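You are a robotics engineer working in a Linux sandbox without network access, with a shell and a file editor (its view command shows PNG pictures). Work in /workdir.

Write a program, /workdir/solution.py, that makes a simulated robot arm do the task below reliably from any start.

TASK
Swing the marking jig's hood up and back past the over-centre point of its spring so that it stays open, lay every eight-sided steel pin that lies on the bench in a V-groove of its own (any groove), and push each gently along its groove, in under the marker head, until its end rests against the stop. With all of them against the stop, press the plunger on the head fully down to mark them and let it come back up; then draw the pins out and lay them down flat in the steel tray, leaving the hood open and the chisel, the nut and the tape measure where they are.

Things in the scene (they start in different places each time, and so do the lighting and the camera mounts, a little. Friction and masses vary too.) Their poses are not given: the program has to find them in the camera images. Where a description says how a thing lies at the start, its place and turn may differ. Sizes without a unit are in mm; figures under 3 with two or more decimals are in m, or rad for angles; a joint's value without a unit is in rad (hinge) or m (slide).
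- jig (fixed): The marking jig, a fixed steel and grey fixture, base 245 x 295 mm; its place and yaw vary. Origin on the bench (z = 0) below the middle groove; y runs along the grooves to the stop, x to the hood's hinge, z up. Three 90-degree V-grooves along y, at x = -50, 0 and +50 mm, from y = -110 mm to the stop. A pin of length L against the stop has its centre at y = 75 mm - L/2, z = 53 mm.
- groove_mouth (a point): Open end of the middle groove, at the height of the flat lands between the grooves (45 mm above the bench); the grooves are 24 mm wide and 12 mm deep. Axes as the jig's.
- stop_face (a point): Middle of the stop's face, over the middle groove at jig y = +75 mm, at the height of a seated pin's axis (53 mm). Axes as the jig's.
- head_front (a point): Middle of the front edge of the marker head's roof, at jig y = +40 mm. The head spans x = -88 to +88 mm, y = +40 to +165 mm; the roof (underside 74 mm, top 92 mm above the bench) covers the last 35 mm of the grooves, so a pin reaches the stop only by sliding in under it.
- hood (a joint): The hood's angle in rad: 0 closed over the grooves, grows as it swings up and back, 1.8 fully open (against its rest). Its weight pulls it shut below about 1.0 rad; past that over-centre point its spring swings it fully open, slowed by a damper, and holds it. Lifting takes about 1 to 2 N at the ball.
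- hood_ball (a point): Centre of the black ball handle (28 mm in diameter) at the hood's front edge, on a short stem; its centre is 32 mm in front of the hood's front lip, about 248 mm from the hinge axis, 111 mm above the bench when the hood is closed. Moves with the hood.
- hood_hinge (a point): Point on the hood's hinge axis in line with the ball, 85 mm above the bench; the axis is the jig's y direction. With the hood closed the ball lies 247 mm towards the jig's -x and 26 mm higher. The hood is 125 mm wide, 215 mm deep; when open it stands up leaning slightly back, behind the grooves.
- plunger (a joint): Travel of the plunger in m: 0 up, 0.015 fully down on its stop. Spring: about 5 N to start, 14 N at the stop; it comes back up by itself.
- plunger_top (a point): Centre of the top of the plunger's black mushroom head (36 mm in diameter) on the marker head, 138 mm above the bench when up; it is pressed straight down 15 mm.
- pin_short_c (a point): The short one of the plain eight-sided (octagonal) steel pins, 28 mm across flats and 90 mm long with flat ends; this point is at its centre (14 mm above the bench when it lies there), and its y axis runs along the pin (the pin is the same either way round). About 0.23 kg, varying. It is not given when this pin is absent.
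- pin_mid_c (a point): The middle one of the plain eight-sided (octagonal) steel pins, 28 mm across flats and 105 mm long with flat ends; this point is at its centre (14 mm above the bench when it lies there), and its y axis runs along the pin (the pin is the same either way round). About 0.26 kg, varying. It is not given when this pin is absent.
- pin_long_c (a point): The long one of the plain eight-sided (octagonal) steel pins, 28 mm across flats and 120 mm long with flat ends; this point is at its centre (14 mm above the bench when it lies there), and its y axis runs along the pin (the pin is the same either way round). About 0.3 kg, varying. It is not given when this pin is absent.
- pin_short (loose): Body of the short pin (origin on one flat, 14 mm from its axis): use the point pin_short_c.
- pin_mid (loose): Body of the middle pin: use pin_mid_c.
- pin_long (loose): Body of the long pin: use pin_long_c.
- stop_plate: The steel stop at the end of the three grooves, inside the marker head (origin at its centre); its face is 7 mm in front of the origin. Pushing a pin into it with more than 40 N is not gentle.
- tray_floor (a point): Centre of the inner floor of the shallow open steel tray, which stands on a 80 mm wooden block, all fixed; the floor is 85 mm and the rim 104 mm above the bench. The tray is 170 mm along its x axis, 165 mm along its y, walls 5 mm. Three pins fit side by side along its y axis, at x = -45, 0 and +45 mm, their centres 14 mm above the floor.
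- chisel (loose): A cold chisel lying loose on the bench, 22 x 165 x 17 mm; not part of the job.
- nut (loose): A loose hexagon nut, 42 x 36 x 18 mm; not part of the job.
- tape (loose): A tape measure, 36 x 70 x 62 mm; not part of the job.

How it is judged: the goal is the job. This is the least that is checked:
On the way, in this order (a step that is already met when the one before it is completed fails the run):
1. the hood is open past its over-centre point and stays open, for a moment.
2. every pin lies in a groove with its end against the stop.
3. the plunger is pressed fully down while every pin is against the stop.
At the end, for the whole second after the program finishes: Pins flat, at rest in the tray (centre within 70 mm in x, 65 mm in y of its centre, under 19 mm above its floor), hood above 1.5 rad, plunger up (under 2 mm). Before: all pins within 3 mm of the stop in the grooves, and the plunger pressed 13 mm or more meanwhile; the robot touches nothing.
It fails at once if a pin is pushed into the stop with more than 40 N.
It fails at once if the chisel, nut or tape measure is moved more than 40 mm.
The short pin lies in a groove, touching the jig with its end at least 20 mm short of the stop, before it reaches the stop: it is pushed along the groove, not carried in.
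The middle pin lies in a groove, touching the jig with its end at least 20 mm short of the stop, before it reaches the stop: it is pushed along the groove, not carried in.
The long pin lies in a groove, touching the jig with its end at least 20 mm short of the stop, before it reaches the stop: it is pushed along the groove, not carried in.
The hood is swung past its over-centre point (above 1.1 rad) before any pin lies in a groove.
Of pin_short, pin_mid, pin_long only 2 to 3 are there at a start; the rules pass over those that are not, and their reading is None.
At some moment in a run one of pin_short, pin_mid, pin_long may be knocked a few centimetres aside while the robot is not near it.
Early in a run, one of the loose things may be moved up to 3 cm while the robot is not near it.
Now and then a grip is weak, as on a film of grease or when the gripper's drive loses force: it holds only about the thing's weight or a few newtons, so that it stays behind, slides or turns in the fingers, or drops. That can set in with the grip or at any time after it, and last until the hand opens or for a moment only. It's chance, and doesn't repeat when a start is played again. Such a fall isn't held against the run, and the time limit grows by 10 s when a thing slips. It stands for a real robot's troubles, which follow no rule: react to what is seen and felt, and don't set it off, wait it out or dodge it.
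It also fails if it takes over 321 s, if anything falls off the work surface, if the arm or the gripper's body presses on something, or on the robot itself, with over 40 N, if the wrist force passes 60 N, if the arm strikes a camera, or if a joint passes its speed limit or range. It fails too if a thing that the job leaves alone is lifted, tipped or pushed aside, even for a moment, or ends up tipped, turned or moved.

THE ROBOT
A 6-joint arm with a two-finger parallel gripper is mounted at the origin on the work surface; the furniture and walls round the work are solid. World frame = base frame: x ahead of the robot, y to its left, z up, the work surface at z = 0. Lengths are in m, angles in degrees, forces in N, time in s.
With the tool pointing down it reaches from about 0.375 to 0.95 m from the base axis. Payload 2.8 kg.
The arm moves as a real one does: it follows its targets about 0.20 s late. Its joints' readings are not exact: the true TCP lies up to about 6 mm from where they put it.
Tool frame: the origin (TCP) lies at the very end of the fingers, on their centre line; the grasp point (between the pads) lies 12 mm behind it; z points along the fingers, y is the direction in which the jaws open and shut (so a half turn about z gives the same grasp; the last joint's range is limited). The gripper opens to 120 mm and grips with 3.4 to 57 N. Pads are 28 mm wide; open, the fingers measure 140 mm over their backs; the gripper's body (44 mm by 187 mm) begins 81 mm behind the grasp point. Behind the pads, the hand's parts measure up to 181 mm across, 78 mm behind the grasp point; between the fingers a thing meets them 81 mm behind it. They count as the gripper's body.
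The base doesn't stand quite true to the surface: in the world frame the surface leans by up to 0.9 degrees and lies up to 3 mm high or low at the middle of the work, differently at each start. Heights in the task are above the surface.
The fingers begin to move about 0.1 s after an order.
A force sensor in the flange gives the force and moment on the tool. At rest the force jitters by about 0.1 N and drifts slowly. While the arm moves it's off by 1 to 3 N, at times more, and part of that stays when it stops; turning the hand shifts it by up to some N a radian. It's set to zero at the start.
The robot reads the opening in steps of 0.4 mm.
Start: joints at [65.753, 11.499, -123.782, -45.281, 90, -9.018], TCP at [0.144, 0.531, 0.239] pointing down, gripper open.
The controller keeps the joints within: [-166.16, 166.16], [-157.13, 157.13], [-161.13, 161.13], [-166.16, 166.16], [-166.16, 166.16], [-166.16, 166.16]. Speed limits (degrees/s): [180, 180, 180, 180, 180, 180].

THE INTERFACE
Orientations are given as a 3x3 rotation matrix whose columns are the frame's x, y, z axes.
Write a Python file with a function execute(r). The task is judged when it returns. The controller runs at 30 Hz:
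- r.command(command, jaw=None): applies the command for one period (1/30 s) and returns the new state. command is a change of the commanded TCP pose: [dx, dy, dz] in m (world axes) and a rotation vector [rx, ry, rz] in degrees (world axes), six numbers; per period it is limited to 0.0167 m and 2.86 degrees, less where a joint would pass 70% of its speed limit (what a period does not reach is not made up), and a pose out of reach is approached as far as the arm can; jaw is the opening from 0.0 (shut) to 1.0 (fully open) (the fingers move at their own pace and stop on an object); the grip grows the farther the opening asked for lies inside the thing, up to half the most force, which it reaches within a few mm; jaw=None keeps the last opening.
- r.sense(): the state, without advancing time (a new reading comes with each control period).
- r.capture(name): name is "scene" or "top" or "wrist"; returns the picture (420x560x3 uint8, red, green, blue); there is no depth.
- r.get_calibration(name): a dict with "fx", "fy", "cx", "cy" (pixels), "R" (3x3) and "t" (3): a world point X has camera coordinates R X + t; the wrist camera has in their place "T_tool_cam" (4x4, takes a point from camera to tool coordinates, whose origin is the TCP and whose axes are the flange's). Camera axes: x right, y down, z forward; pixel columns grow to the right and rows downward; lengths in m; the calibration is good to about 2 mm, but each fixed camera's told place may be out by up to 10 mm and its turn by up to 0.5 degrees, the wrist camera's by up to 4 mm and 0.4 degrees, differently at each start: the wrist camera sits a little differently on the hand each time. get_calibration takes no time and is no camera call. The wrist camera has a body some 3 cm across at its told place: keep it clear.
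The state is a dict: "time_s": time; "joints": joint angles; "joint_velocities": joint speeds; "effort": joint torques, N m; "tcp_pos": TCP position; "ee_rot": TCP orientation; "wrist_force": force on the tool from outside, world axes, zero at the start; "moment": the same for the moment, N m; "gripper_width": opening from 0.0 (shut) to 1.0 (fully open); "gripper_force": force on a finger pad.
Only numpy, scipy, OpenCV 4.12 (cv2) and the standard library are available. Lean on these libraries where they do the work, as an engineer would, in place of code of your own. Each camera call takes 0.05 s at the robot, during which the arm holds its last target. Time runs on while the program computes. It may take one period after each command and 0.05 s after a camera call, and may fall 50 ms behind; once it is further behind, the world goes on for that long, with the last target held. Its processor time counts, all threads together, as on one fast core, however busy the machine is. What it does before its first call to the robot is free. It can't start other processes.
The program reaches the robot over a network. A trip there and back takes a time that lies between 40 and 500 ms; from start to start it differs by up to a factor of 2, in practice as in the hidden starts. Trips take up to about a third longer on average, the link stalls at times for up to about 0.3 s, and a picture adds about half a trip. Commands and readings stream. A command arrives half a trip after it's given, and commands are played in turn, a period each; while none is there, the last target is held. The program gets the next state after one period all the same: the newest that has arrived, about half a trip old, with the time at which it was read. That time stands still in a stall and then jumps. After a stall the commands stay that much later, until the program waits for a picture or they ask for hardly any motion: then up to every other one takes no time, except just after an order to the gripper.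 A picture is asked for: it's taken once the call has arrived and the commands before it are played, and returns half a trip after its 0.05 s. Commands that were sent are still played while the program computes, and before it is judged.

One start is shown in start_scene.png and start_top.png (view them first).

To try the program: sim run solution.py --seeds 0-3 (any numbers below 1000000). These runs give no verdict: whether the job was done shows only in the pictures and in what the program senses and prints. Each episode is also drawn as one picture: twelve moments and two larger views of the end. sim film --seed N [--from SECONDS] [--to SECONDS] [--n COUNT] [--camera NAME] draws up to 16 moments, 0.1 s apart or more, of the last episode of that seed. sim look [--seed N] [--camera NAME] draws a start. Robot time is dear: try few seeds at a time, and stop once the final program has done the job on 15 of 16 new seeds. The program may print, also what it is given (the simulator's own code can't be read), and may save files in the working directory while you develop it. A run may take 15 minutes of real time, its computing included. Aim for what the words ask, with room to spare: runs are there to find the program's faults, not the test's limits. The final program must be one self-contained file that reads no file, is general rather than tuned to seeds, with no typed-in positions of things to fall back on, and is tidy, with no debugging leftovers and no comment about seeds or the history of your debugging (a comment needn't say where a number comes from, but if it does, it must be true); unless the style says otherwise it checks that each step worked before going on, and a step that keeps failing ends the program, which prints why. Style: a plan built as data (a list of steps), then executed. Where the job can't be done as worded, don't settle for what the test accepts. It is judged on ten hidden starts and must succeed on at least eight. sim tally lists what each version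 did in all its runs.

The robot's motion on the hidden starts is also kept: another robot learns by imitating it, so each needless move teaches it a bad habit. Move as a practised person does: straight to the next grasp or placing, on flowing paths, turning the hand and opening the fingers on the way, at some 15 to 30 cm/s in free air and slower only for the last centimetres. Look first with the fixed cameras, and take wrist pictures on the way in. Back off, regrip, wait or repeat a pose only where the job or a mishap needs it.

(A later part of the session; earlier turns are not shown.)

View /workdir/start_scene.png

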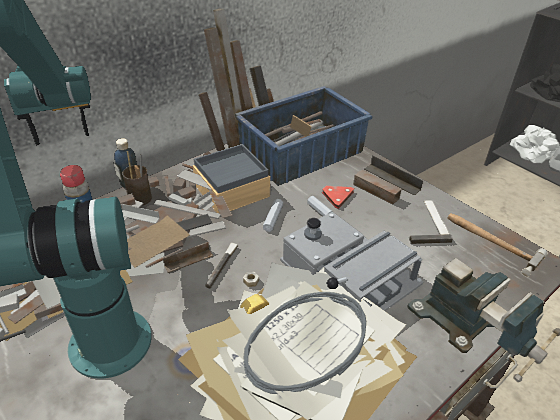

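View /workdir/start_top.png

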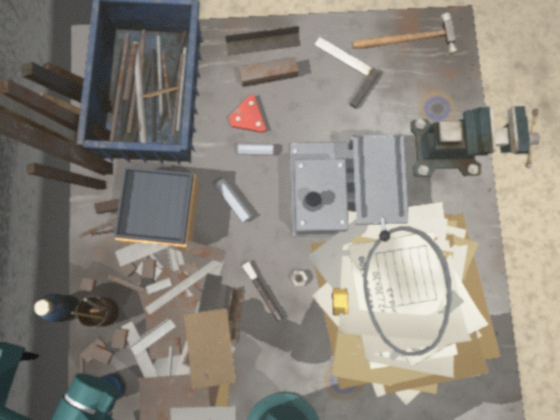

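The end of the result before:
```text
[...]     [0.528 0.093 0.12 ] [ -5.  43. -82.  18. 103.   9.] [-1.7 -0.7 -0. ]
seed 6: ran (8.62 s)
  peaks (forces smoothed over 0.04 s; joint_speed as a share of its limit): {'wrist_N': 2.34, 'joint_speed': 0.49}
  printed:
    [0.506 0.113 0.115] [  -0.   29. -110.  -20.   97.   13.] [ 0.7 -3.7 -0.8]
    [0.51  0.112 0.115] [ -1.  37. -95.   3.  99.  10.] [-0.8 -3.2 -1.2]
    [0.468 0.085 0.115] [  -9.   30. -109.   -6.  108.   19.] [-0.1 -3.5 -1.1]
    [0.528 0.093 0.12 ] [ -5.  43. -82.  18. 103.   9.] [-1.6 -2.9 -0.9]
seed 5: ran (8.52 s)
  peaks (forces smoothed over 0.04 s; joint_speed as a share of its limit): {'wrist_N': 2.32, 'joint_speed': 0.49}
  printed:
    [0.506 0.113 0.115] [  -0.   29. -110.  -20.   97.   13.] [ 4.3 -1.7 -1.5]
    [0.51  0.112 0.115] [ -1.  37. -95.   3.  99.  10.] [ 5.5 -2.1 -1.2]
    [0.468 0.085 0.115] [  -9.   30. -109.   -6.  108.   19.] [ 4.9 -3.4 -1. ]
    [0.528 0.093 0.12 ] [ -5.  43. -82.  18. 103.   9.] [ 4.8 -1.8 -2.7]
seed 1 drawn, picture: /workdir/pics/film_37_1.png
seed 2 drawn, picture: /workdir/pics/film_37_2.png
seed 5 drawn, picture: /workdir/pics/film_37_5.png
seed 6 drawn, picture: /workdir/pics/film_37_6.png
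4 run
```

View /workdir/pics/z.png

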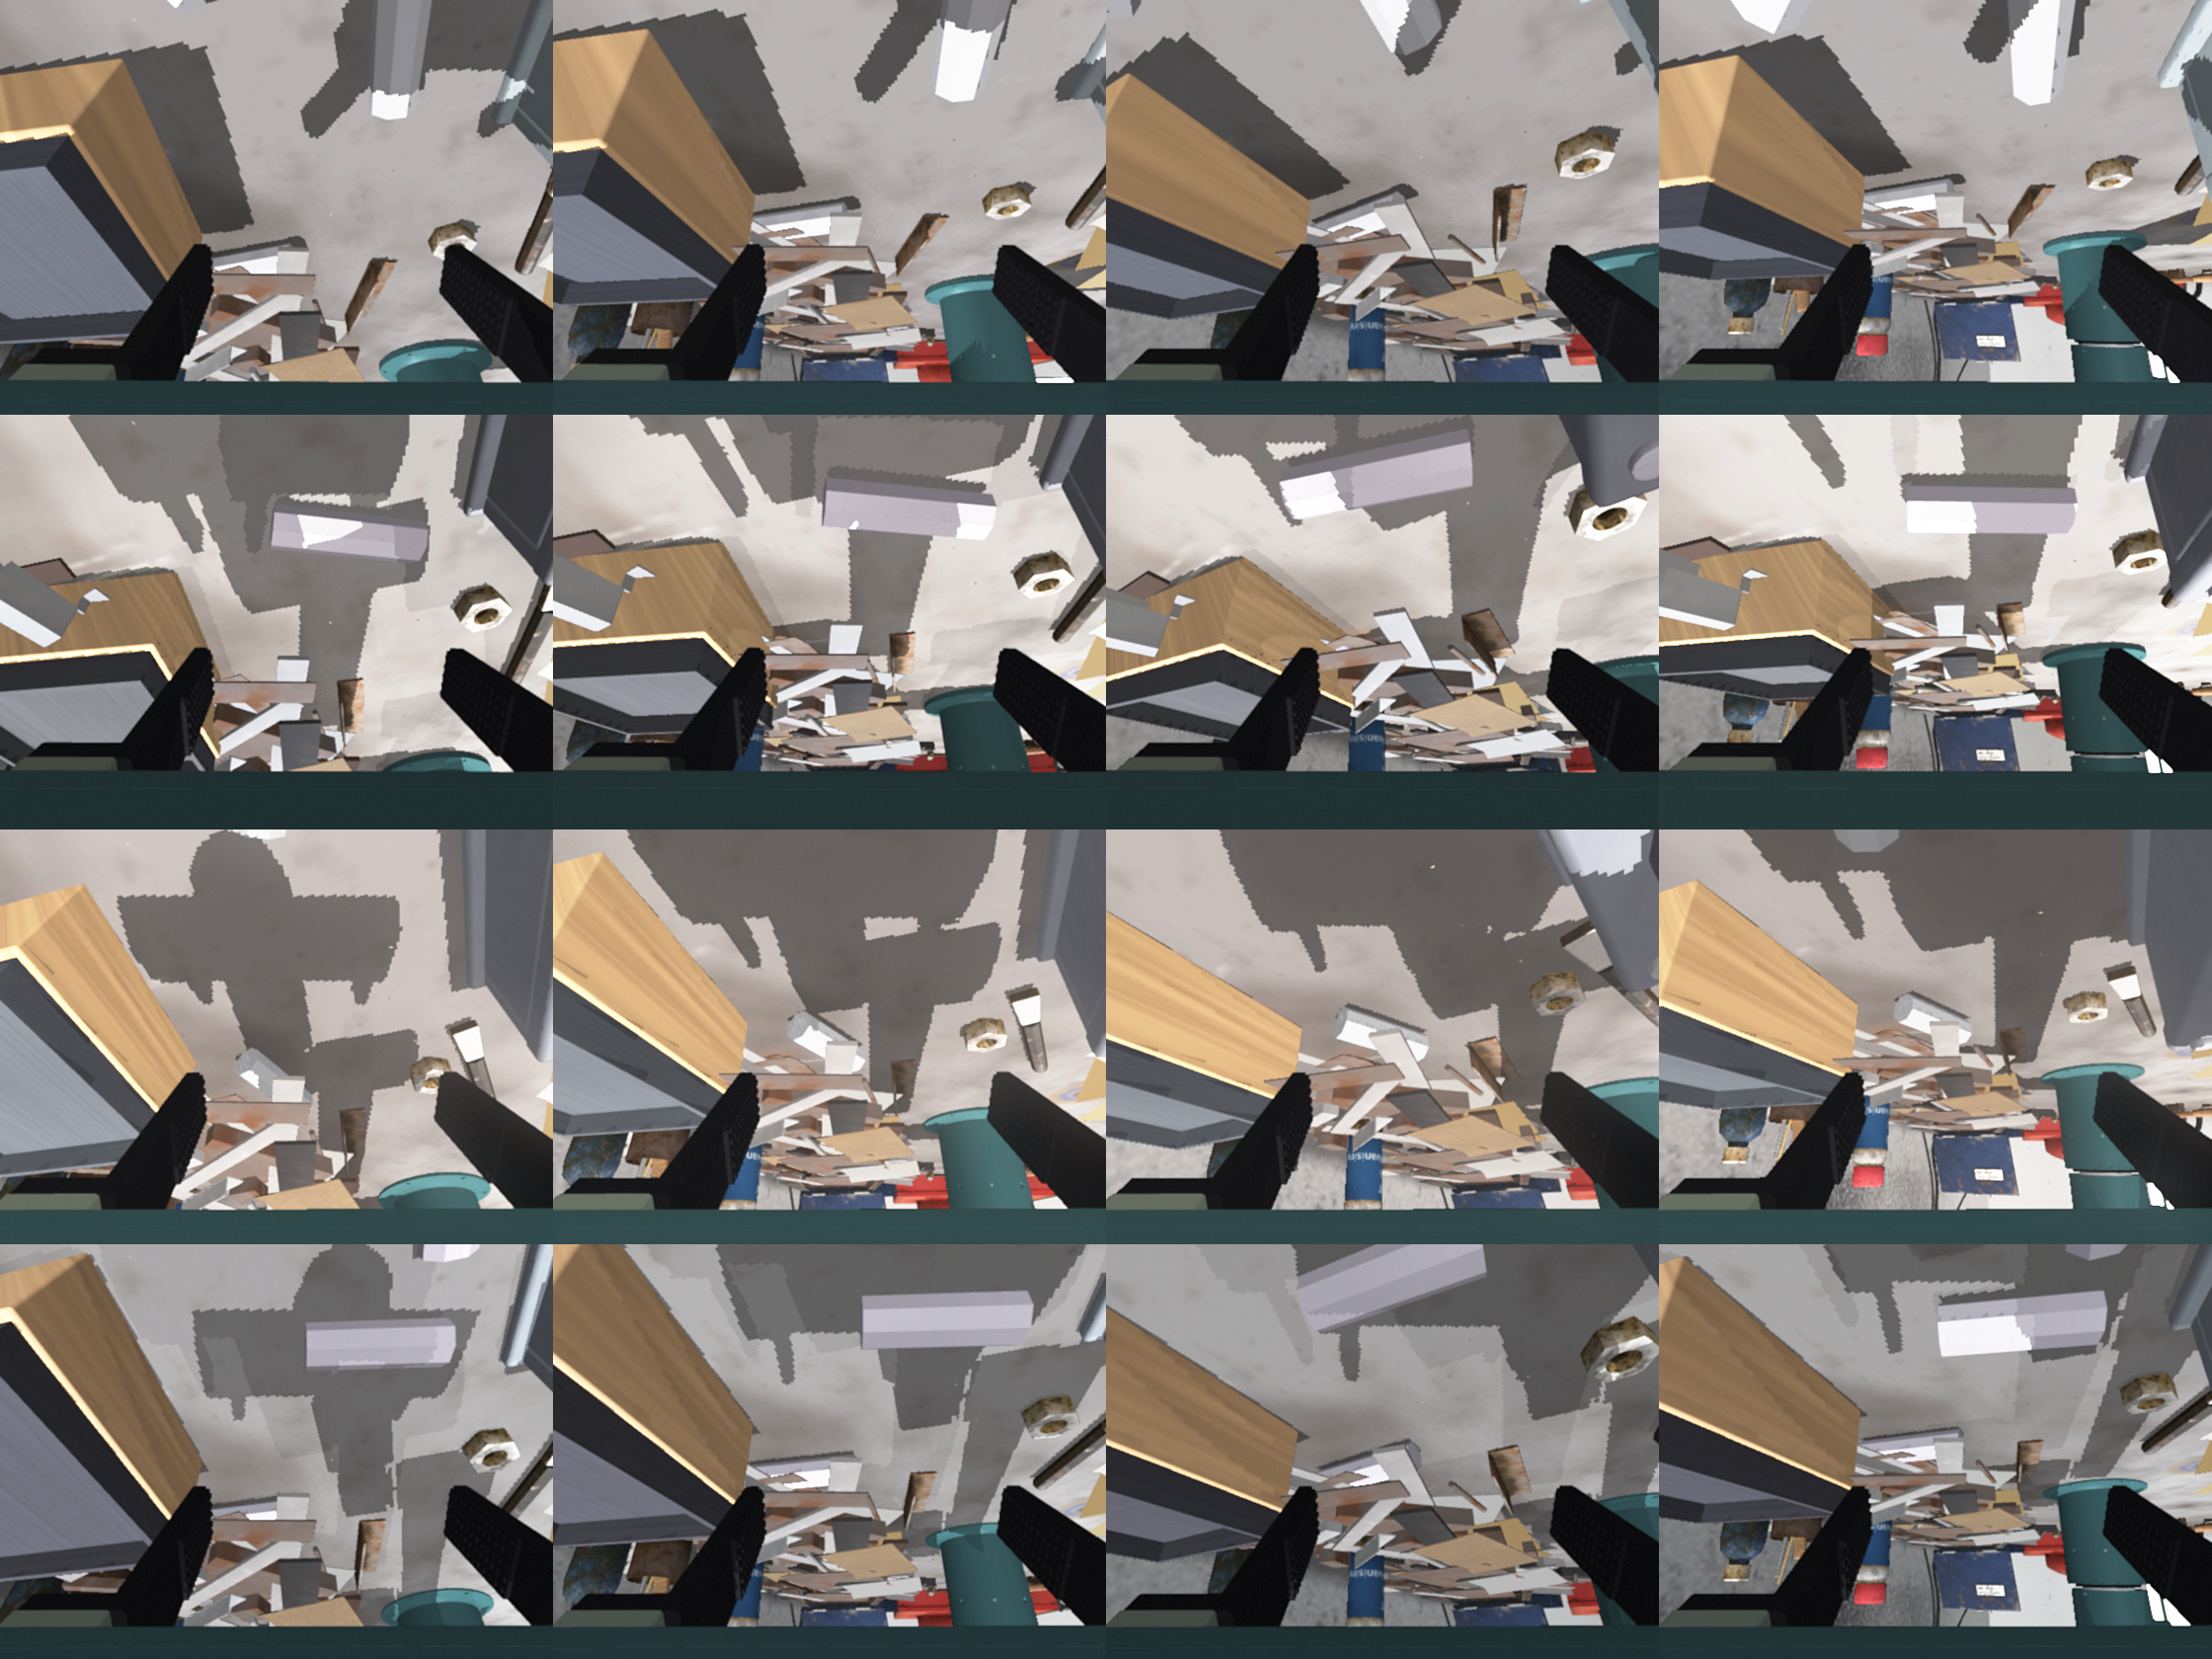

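```bash
cd /workdir/dev; python3 - <<'E'
from util import *
import glob
fs=sorted(glob.glob('../data/x3_*')+glob.glob('../data/x4_*'))
log,pics=pickle.load(open(fs[4],'rb'))
g=lambda im:(255*(im/255.)**.45).astype('u1')
a=cv2.resize(g(pics[2][1][220:420]),None,fx=3.5,fy=3.5,interpolation=cv2.INTER_CUBIC)
log,pics=pickle.load(open('../data/x2.pkl','rb'))
b=cv2.resize(g(pics[2][1][220:420]),None,fx=3.5,fy=3.5,interpolation=cv2.INTER_CUBIC)
save('z',np.vstack([a,b]))
save('z2',grid([cv2.resize(pics[i][1],None,fx=1.75,fy=1.75,interpolation=cv2.INTER_CUBIC) for i in (5,13,0,12)],2))
E
```

View /workdir/pics/z.png

View /workdir/pics/z2.png

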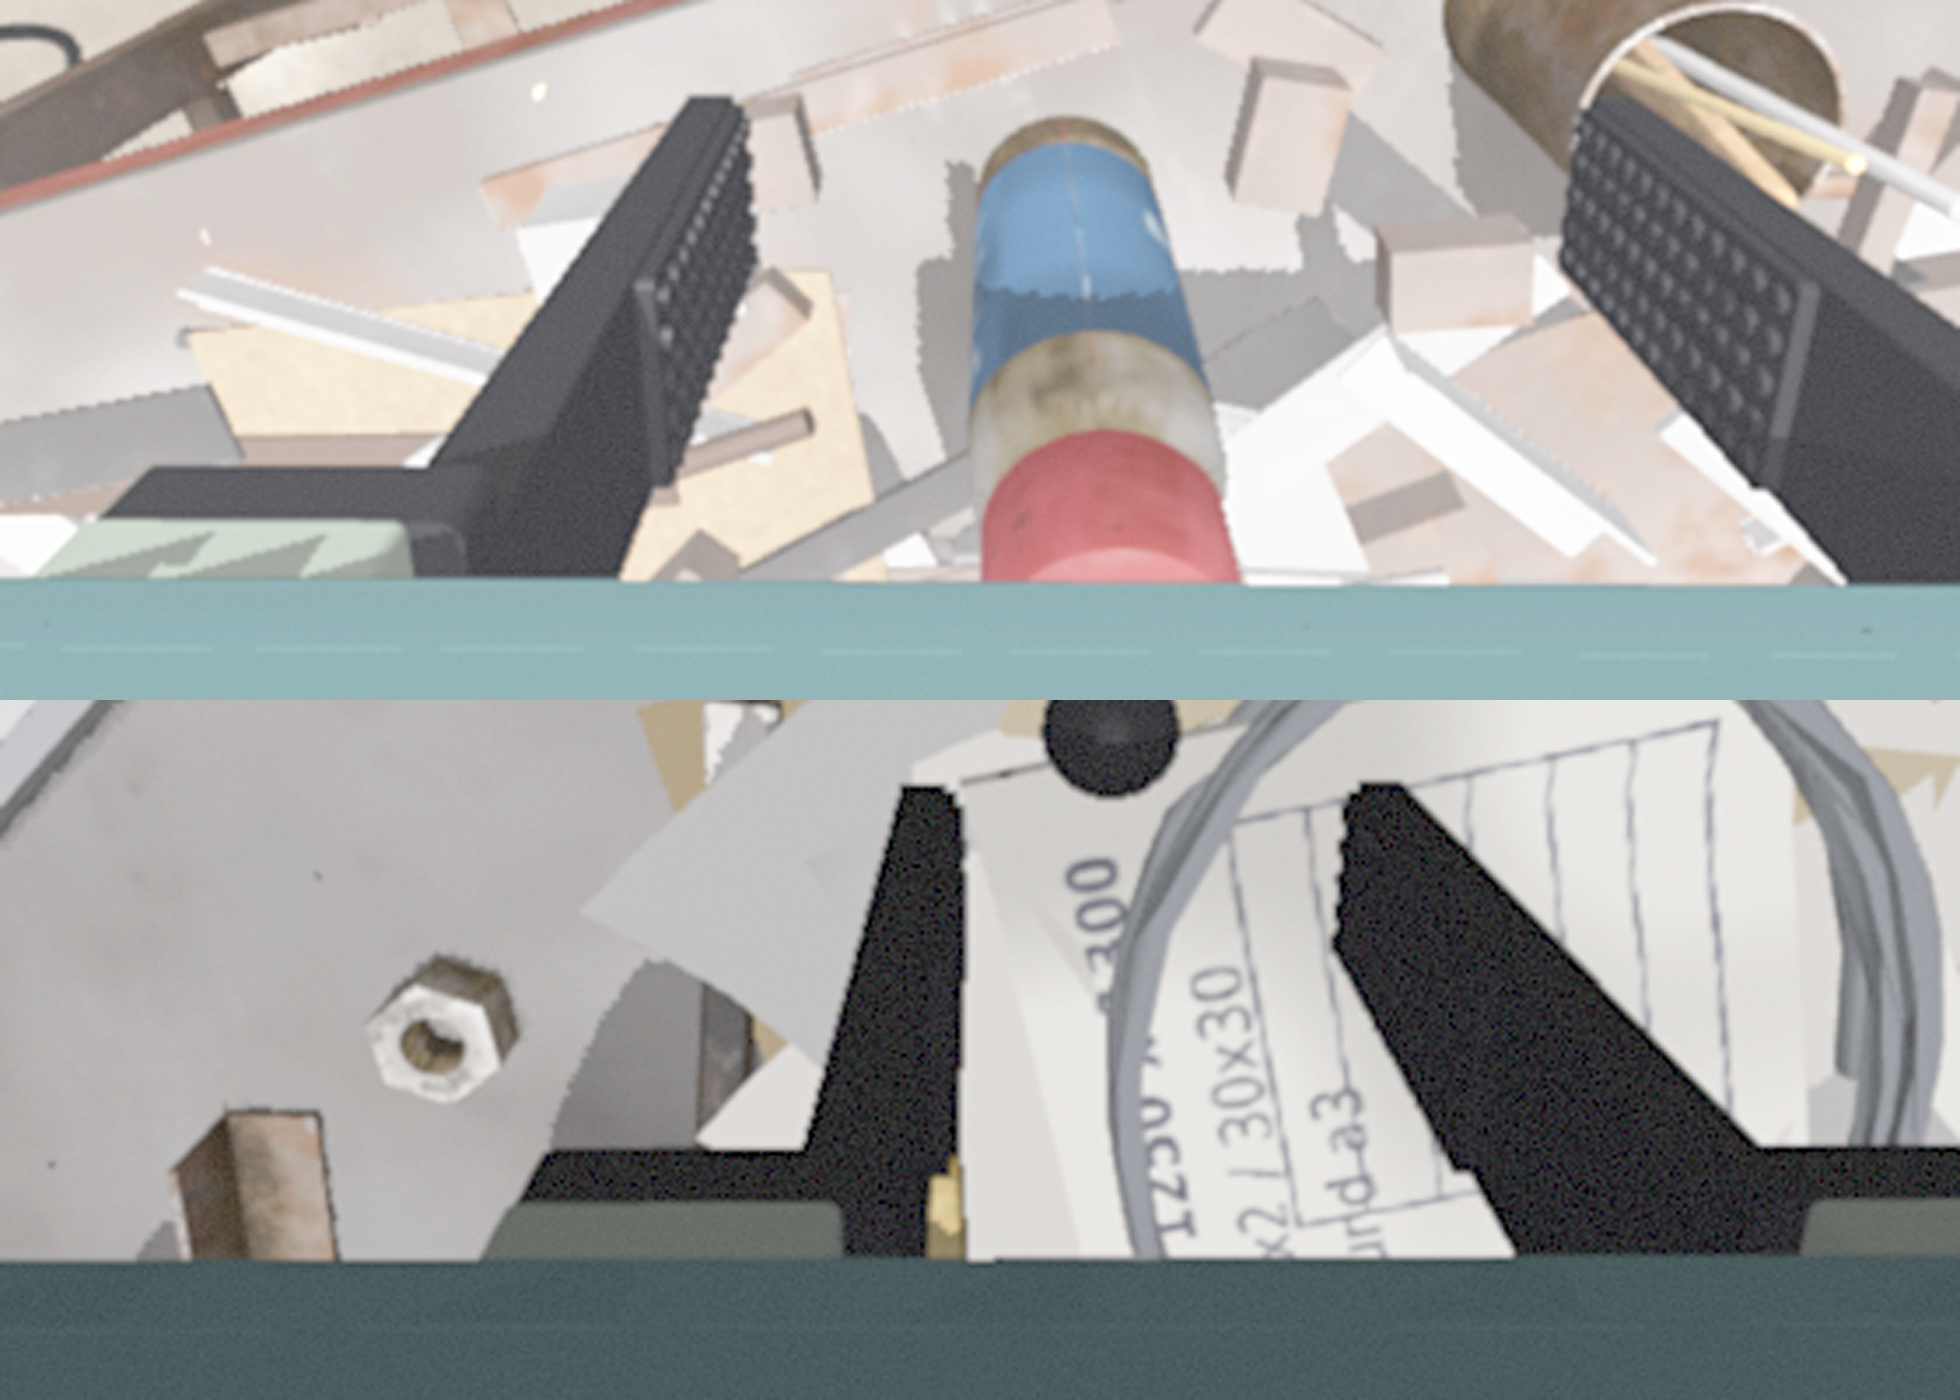

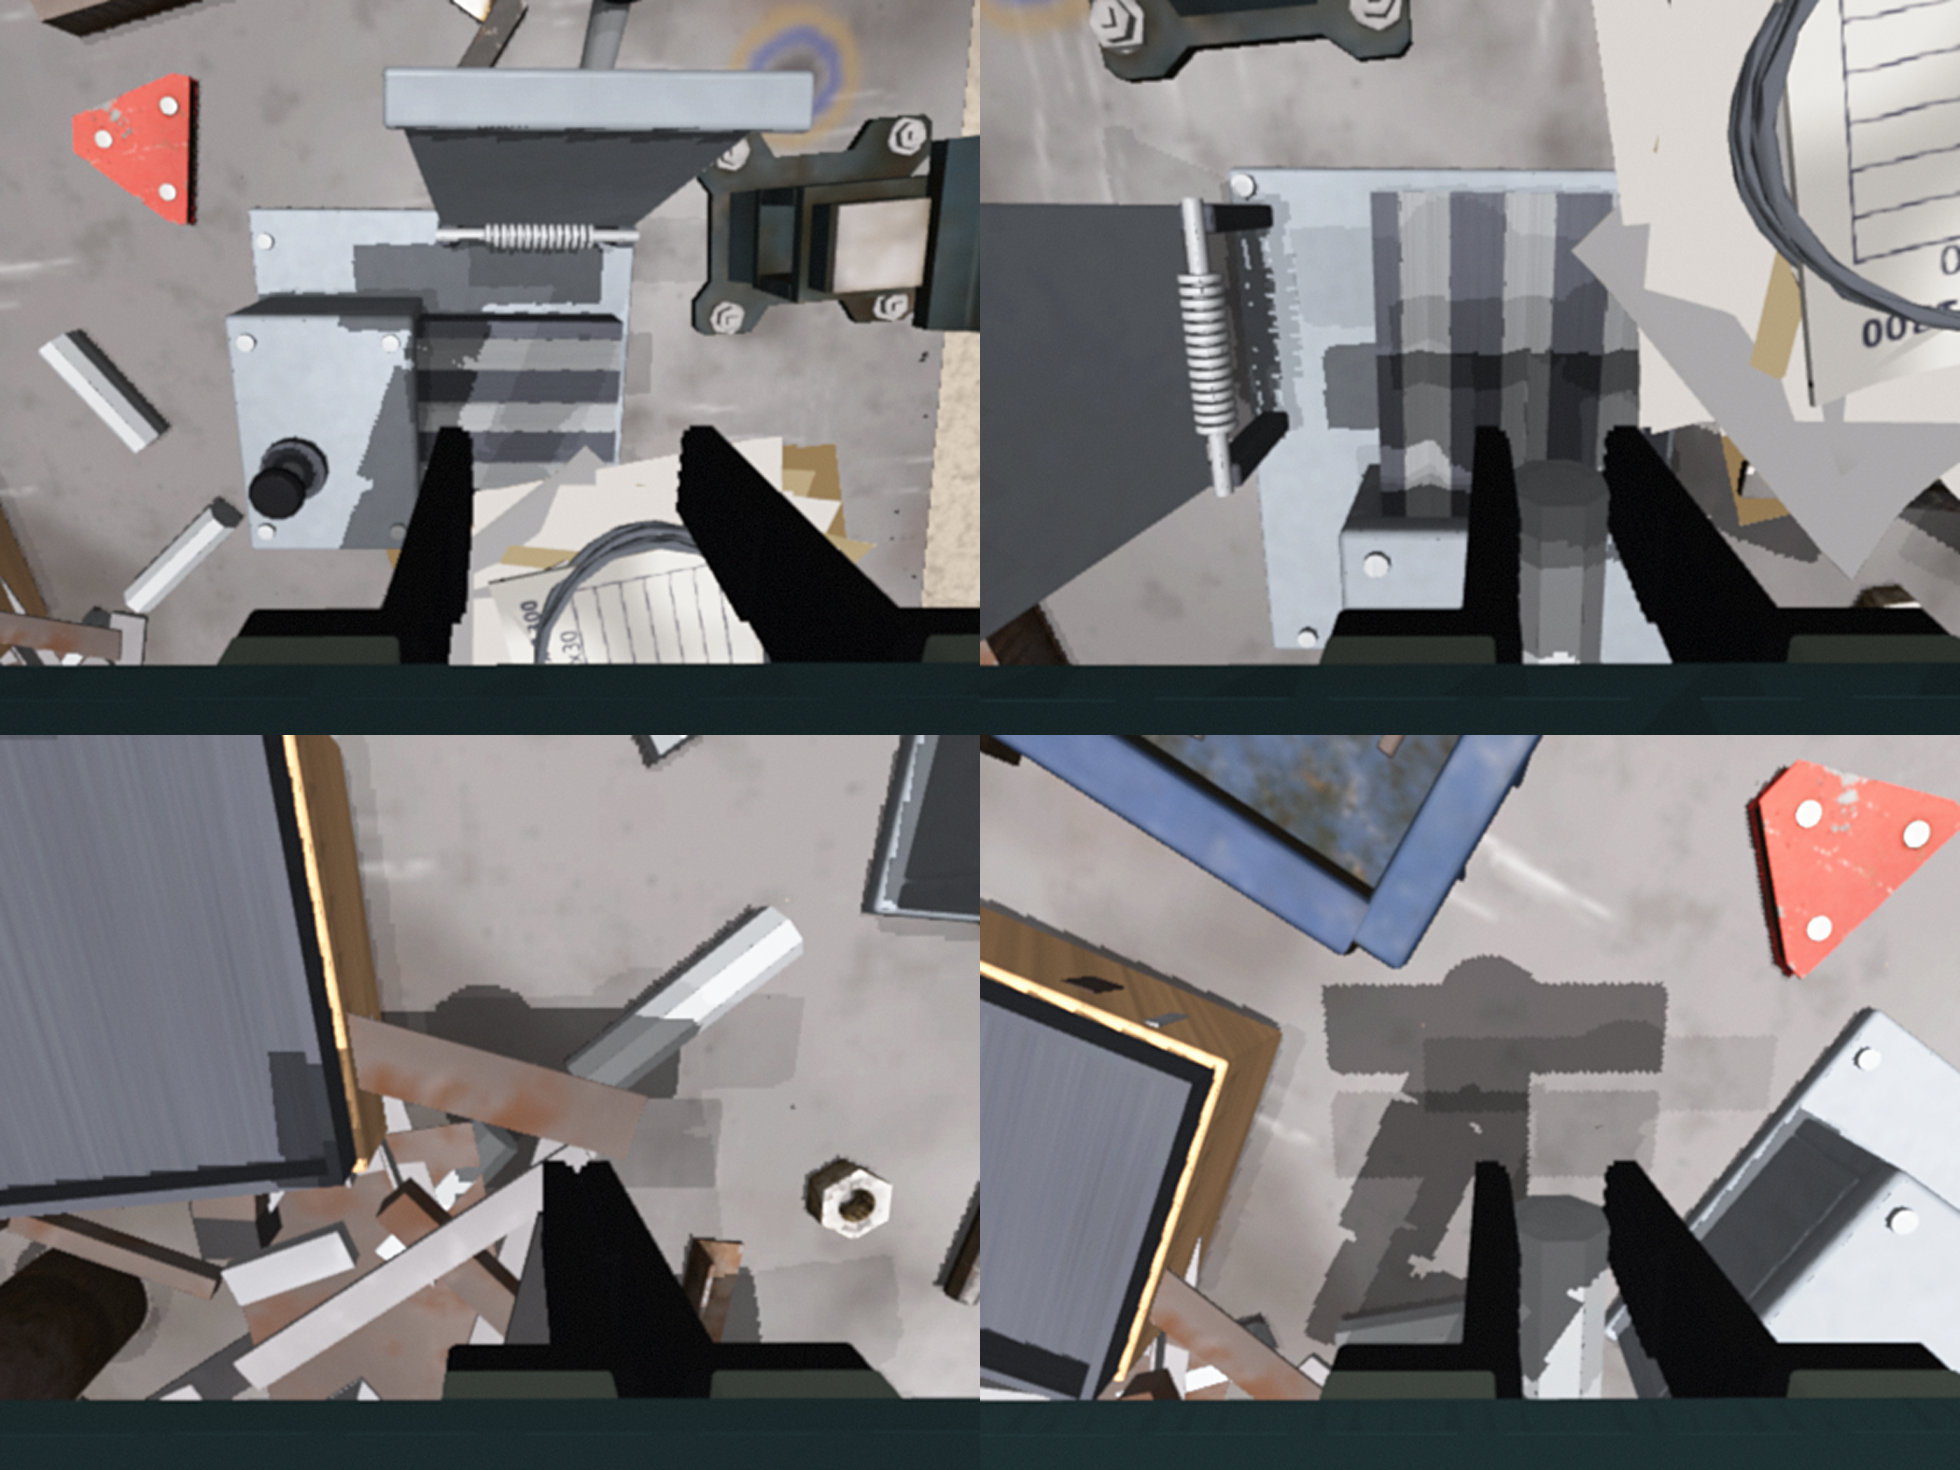

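```bash
cd /workdir/dev; cat > core.py <<'E'
import cv2
import numpy as np
from functools import cached_property
from scipy.optimize import least_squares
from scipy.spatial.transform import Rotation

MM = 1e-3


def pose(position=(0, 0, 0), rotation=np.eye(3)):
    T = np.eye(4)
    T[:3, :3], T[:3, 3] = rotation, position
    return T


def turn(axis, degrees):
    return Rotation.from_euler(axis, degrees, degrees=True).as_matrix()


def apply(T, points):
    return np.asarray(points) @ T[:3, :3].T + T[:3, 3]


def outline(*corners):
    """Segments (m) joining corners given in mm."""
    corners = np.array(corners, float) * MM
    return np.stack([corners[:-1], corners[1:]], 1)


def rectangle(x0, x1, y0, y1, z):
    return outline((x0, y0, z), (x1, y0, z), (x1, y1, z), (x0, y1, z), (x0, y0, z))


def circle(x, y, z, radius):
    angles = np.linspace(0, 2 * np.pi, 13)
    return outline(*[(x + radius * np.cos(a), y + radius * np.sin(a), z) for a in angles])


def sample(segments, spacing=5 * MM):
    """Points spread along segments, and the direction at each."""
    points, directions = [], []
    for a, b in np.concatenate(segments):
        length = np.linalg.norm(b - a)
        n = max(1, round(length / spacing))
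        points.append(a + np.outer((np.arange(n) + 0.5) / n, b - a))
        directions.append(np.tile((b - a) / length, (n, 1)))
    return np.vstack(points), np.vstack(directions)


class View:
    def __init__(self, image, lens, camera):
        self.image = image.astype(np.float32)
        self.K = np.array([[lens["fx"], 0, lens["cx"]], [0, lens["fy"], lens["cy"]], [0, 0, 1]])
        self.camera = camera
        self.open = np.zeros(image.shape[:2], np.uint8)
        self.open[2:-2, 2:-2] = 1

    @property
    def eye(self):
        return self.camera[:3, 3]

    def project(self, points):
        h = (points - self.eye) @ (self.camera[:3, :3] @ self.K.T)
        return h[..., :2] / np.maximum(h[..., 2:], 1e-3)

    def index(self, uv):
        rows, cols = self.open.shape
        return np.clip(uv[..., 1] + 0.5, 0, rows - 1).astype(int), np.clip(uv[..., 0] + 0.5, 0, cols - 1).astype(int)

    @cached_property
    def channels(self):
        r, g, b = cv2.split(self.image)
        return cv2.merge([(r + g + b) / 3, cv2.GaussianBlur(2 * (b - r), (0, 0), 0.7)])

    def nearest_edges(self, uv, normal, reach):
        """Signed distance (px) along each normal to the edge there, and whether there is one."""
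        steps = np.arange(-reach - 1, reach + 1.1, 0.5)
        tangent = normal[:, ::-1] * (1, -1)
        profile = 0
        for side in (-1.5, 0, 1.5):
            at = ((uv + side * tangent)[:, None] + steps[:, None] * normal[:, None]).astype(np.float32)
            profile = profile + cv2.remap(self.channels, at, None, cv2.INTER_LINEAR) / 3
        slope = np.linalg.norm(profile[:, 2:] - profile[:, :-2], axis=2)
        contrast = (slope / (profile[:, 1:-1, 0] + 10))[:, 1:-1]
        left, mid, right = slope[:, :-2], slope[:, 1:-1], slope[:, 2:]
        peak = (mid >= left) & (mid > right) & (contrast > 0.012)
        merit = peak * np.minimum(contrast, 0.1) ** 0.5 * np.exp(-(steps[2:-2] / reach) ** 2)
        at = np.arange(len(uv)), merit.argmax(1)
        shift = 0.25 * (left[at] - right[at]) / np.minimum(left[at] - 2 * mid[at] + right[at], -1e-6)
        return steps[2:-2][at[1]] + np.clip(shift, -0.25, 0.25), merit[at] > 0

    def measure(self, points, directions, reach):
        uv = self.project(points)
        tangent = self.project(points + directions * MM) - uv
        normal = tangent[:, ::-1] * (1, -1) / (np.linalg.norm(tangent, axis=1, keepdims=True) + 1e-9)
        distance, found = self.nearest_edges(uv, normal, reach)
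        return uv + distance[:, None] * normal, normal, distance, found, self.open[self.index(uv)] > 0
E
cat > hand.py <<'E'
from core import *
from util import *
import glob
np.set_printoptions(precision=2,suppress=True,linewidth=200)
groups=[pickle.load(open('../data/x1.pkl','rb'))[1]+pickle.load(open('../data/x2.pkl','rb'))[1]]+[pickle.load(open(f,'rb'))[1] for f in sorted(glob.glob('../data/x3_*')+glob.glob('../data/x4_*'))]
groups=[[p for p in g if p[0]=='wrist'] for g in groups]
# q: tipx,tipz,a,basex,basez,b,bodyx,bodyz,in_y,in_x, carrier_len
def model(q,w):
    tx,tz,a,bx,bz,b,ex,ez,iy,ix=q; h=w/2; P=[];D=[]
    def seg(p0,p1,n):
        p0=np.array(p0,float);p1=np.array(p1,float); u=(np.arange(n)+.5)/n
        P.append((p0+np.outer(u,p1-p0))*MM); D.append(np.tile((p1-p0)/np.linalg.norm(p1-p0),(n,1)))
    for s in(-1,1):
        seg((tx,s*(h+a),tz),(bx,s*(h+b),bz),20)
        seg((tx,s*(h+3),tz),(tx,s*(h+a-1),tz),4)
        seg((bx,s*(h+b+3),bz),(bx,s*(h+b+22),bz),6)
        if w>70: seg((ix,s*(h+iy),-3),(ix,s*(h+iy),-40),10)
    seg((ex,-50,ez),(ex,10,ez),20)
    return np.vstack(P),np.vstack(D)
def cam(p,d): return p[2]['T_tool_cam']@pose(d[:3]*MM,Rotation.from_rotvec(d[3:],degrees=True).as_matrix())
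q0=np.array([14,0,8,14,-80,14,22,-100,0,-14.]); sq=np.array([.01,1.5,3,5,10,5,5,10,1,2])
x=np.r_[q0,np.zeros(6*len(groups))]
for reach in (14,10,6,3,2,2):
    obs=[]
    for gi,g in enumerate(groups):
        for p in g:
            v=View(p[1],p[2],cam(p,x[10+6*gi:16+6*gi])); w=p[3]['gripper_width']*120
            if reach>3:
                v.image=np.repeat((200*(v.image.max(2)>38)+20)[...,None],3,2).astype('f4')
            t,n,d,f,o=v.measure(*model(x[:10],w),reach); obs.append((gi,p,v,w,t,n,f&o))
    def res(x):
        r=[]
        for gi,p,v,w,t,n,m in obs:
            v.camera=cam(p,x[10+6*gi:16+6*gi]); e=((v.project(model(x[:10],w)[0])-t)*n).sum(1)[m]; r.append(e/np.sqrt(1+(e/(reach/4))**2))
        return np.concatenate(r+[(x[:10]-q0)/sq,x[10:]/np.tile([2,2,2,.2,.2,.2],len(groups))])
    r=least_squares(res,x,max_nfev=6); x=r.x; print(reach,x[:10],np.median(np.abs(r.fun)))
print(x[10:].reshape(-1,6))
ims=[]
for gi,p,v,w,t,n,m in obs[::9]:
    im=cv2.resize((255*(p[1]/255.)**.45).astype('u1'),None,fx=1.5,fy=1.5)
    v.camera=cam(p,x[10+6*gi:16+6*gi])
    for u in v.project(model(x[:10],w)[0]): cv2.circle(im,tuple(((u+.5)*1.5).astype(int)),1,(255,0,0),-1)
    ims.append(im[320:])
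save('z',grid(ims,2))
E
time python3 hand.py
```

View /workdir/pics/z.png

```text
14 [  14.      0.11    9.56   14.99  -80.28   11.52   38.26 -117.09    0.96  -11.81] 0.4589865834032365
10 [ 14.     0.09   9.47  14.76 -80.56  11.56  14.48 -92.08   1.07 -12.09] 0.3662217098868462
6 [ 14.     0.08   9.47  14.76 -80.84  11.49  20.58 -99.1    1.1  -12.18] 0.33004390847966764
3 [ 14.    -0.61   9.33  14.23 -80.78  11.57  18.16 -96.96   0.63 -12.75] 0.13553215873727897
2 [ 14.    -0.73   9.3   14.2  -80.78  11.6   18.24 -97.09   0.61 -12.75] 0.12111800807239981
2 [ 14.    -0.74   9.3   14.2  -80.8   11.59  18.61 -97.51   0.62 -12.76] 0.12084136946095535
[[ 2.37  0.65 -0.5   0.21 -0.07  0.21]
 [ 0.99  1.46  0.3  -0.01 -0.1  -0.04]
 [-0.42 -1.58 -0.81 -0.09  0.16  0.01]
 [ 0.26 -2.75  1.   -0.1   0.01 -0.17]
 [ 3.41 -1.09 -0.94  0.03  0.13  0.15]
 [ 0.44 -2.27 -2.3  -0.02 -0.06 -0.19]
 [ 0.79  2.25  2.52  0.09 -0.06  0.25]
 [ 3.41 -1.04 -0.93  0.06  0.14  0.17]
 [-0.27 -0.36  1.56  0.03  0.05  0.16]]

real	1m34.857s
user	1m28.857s
sys	0m16.983s
```

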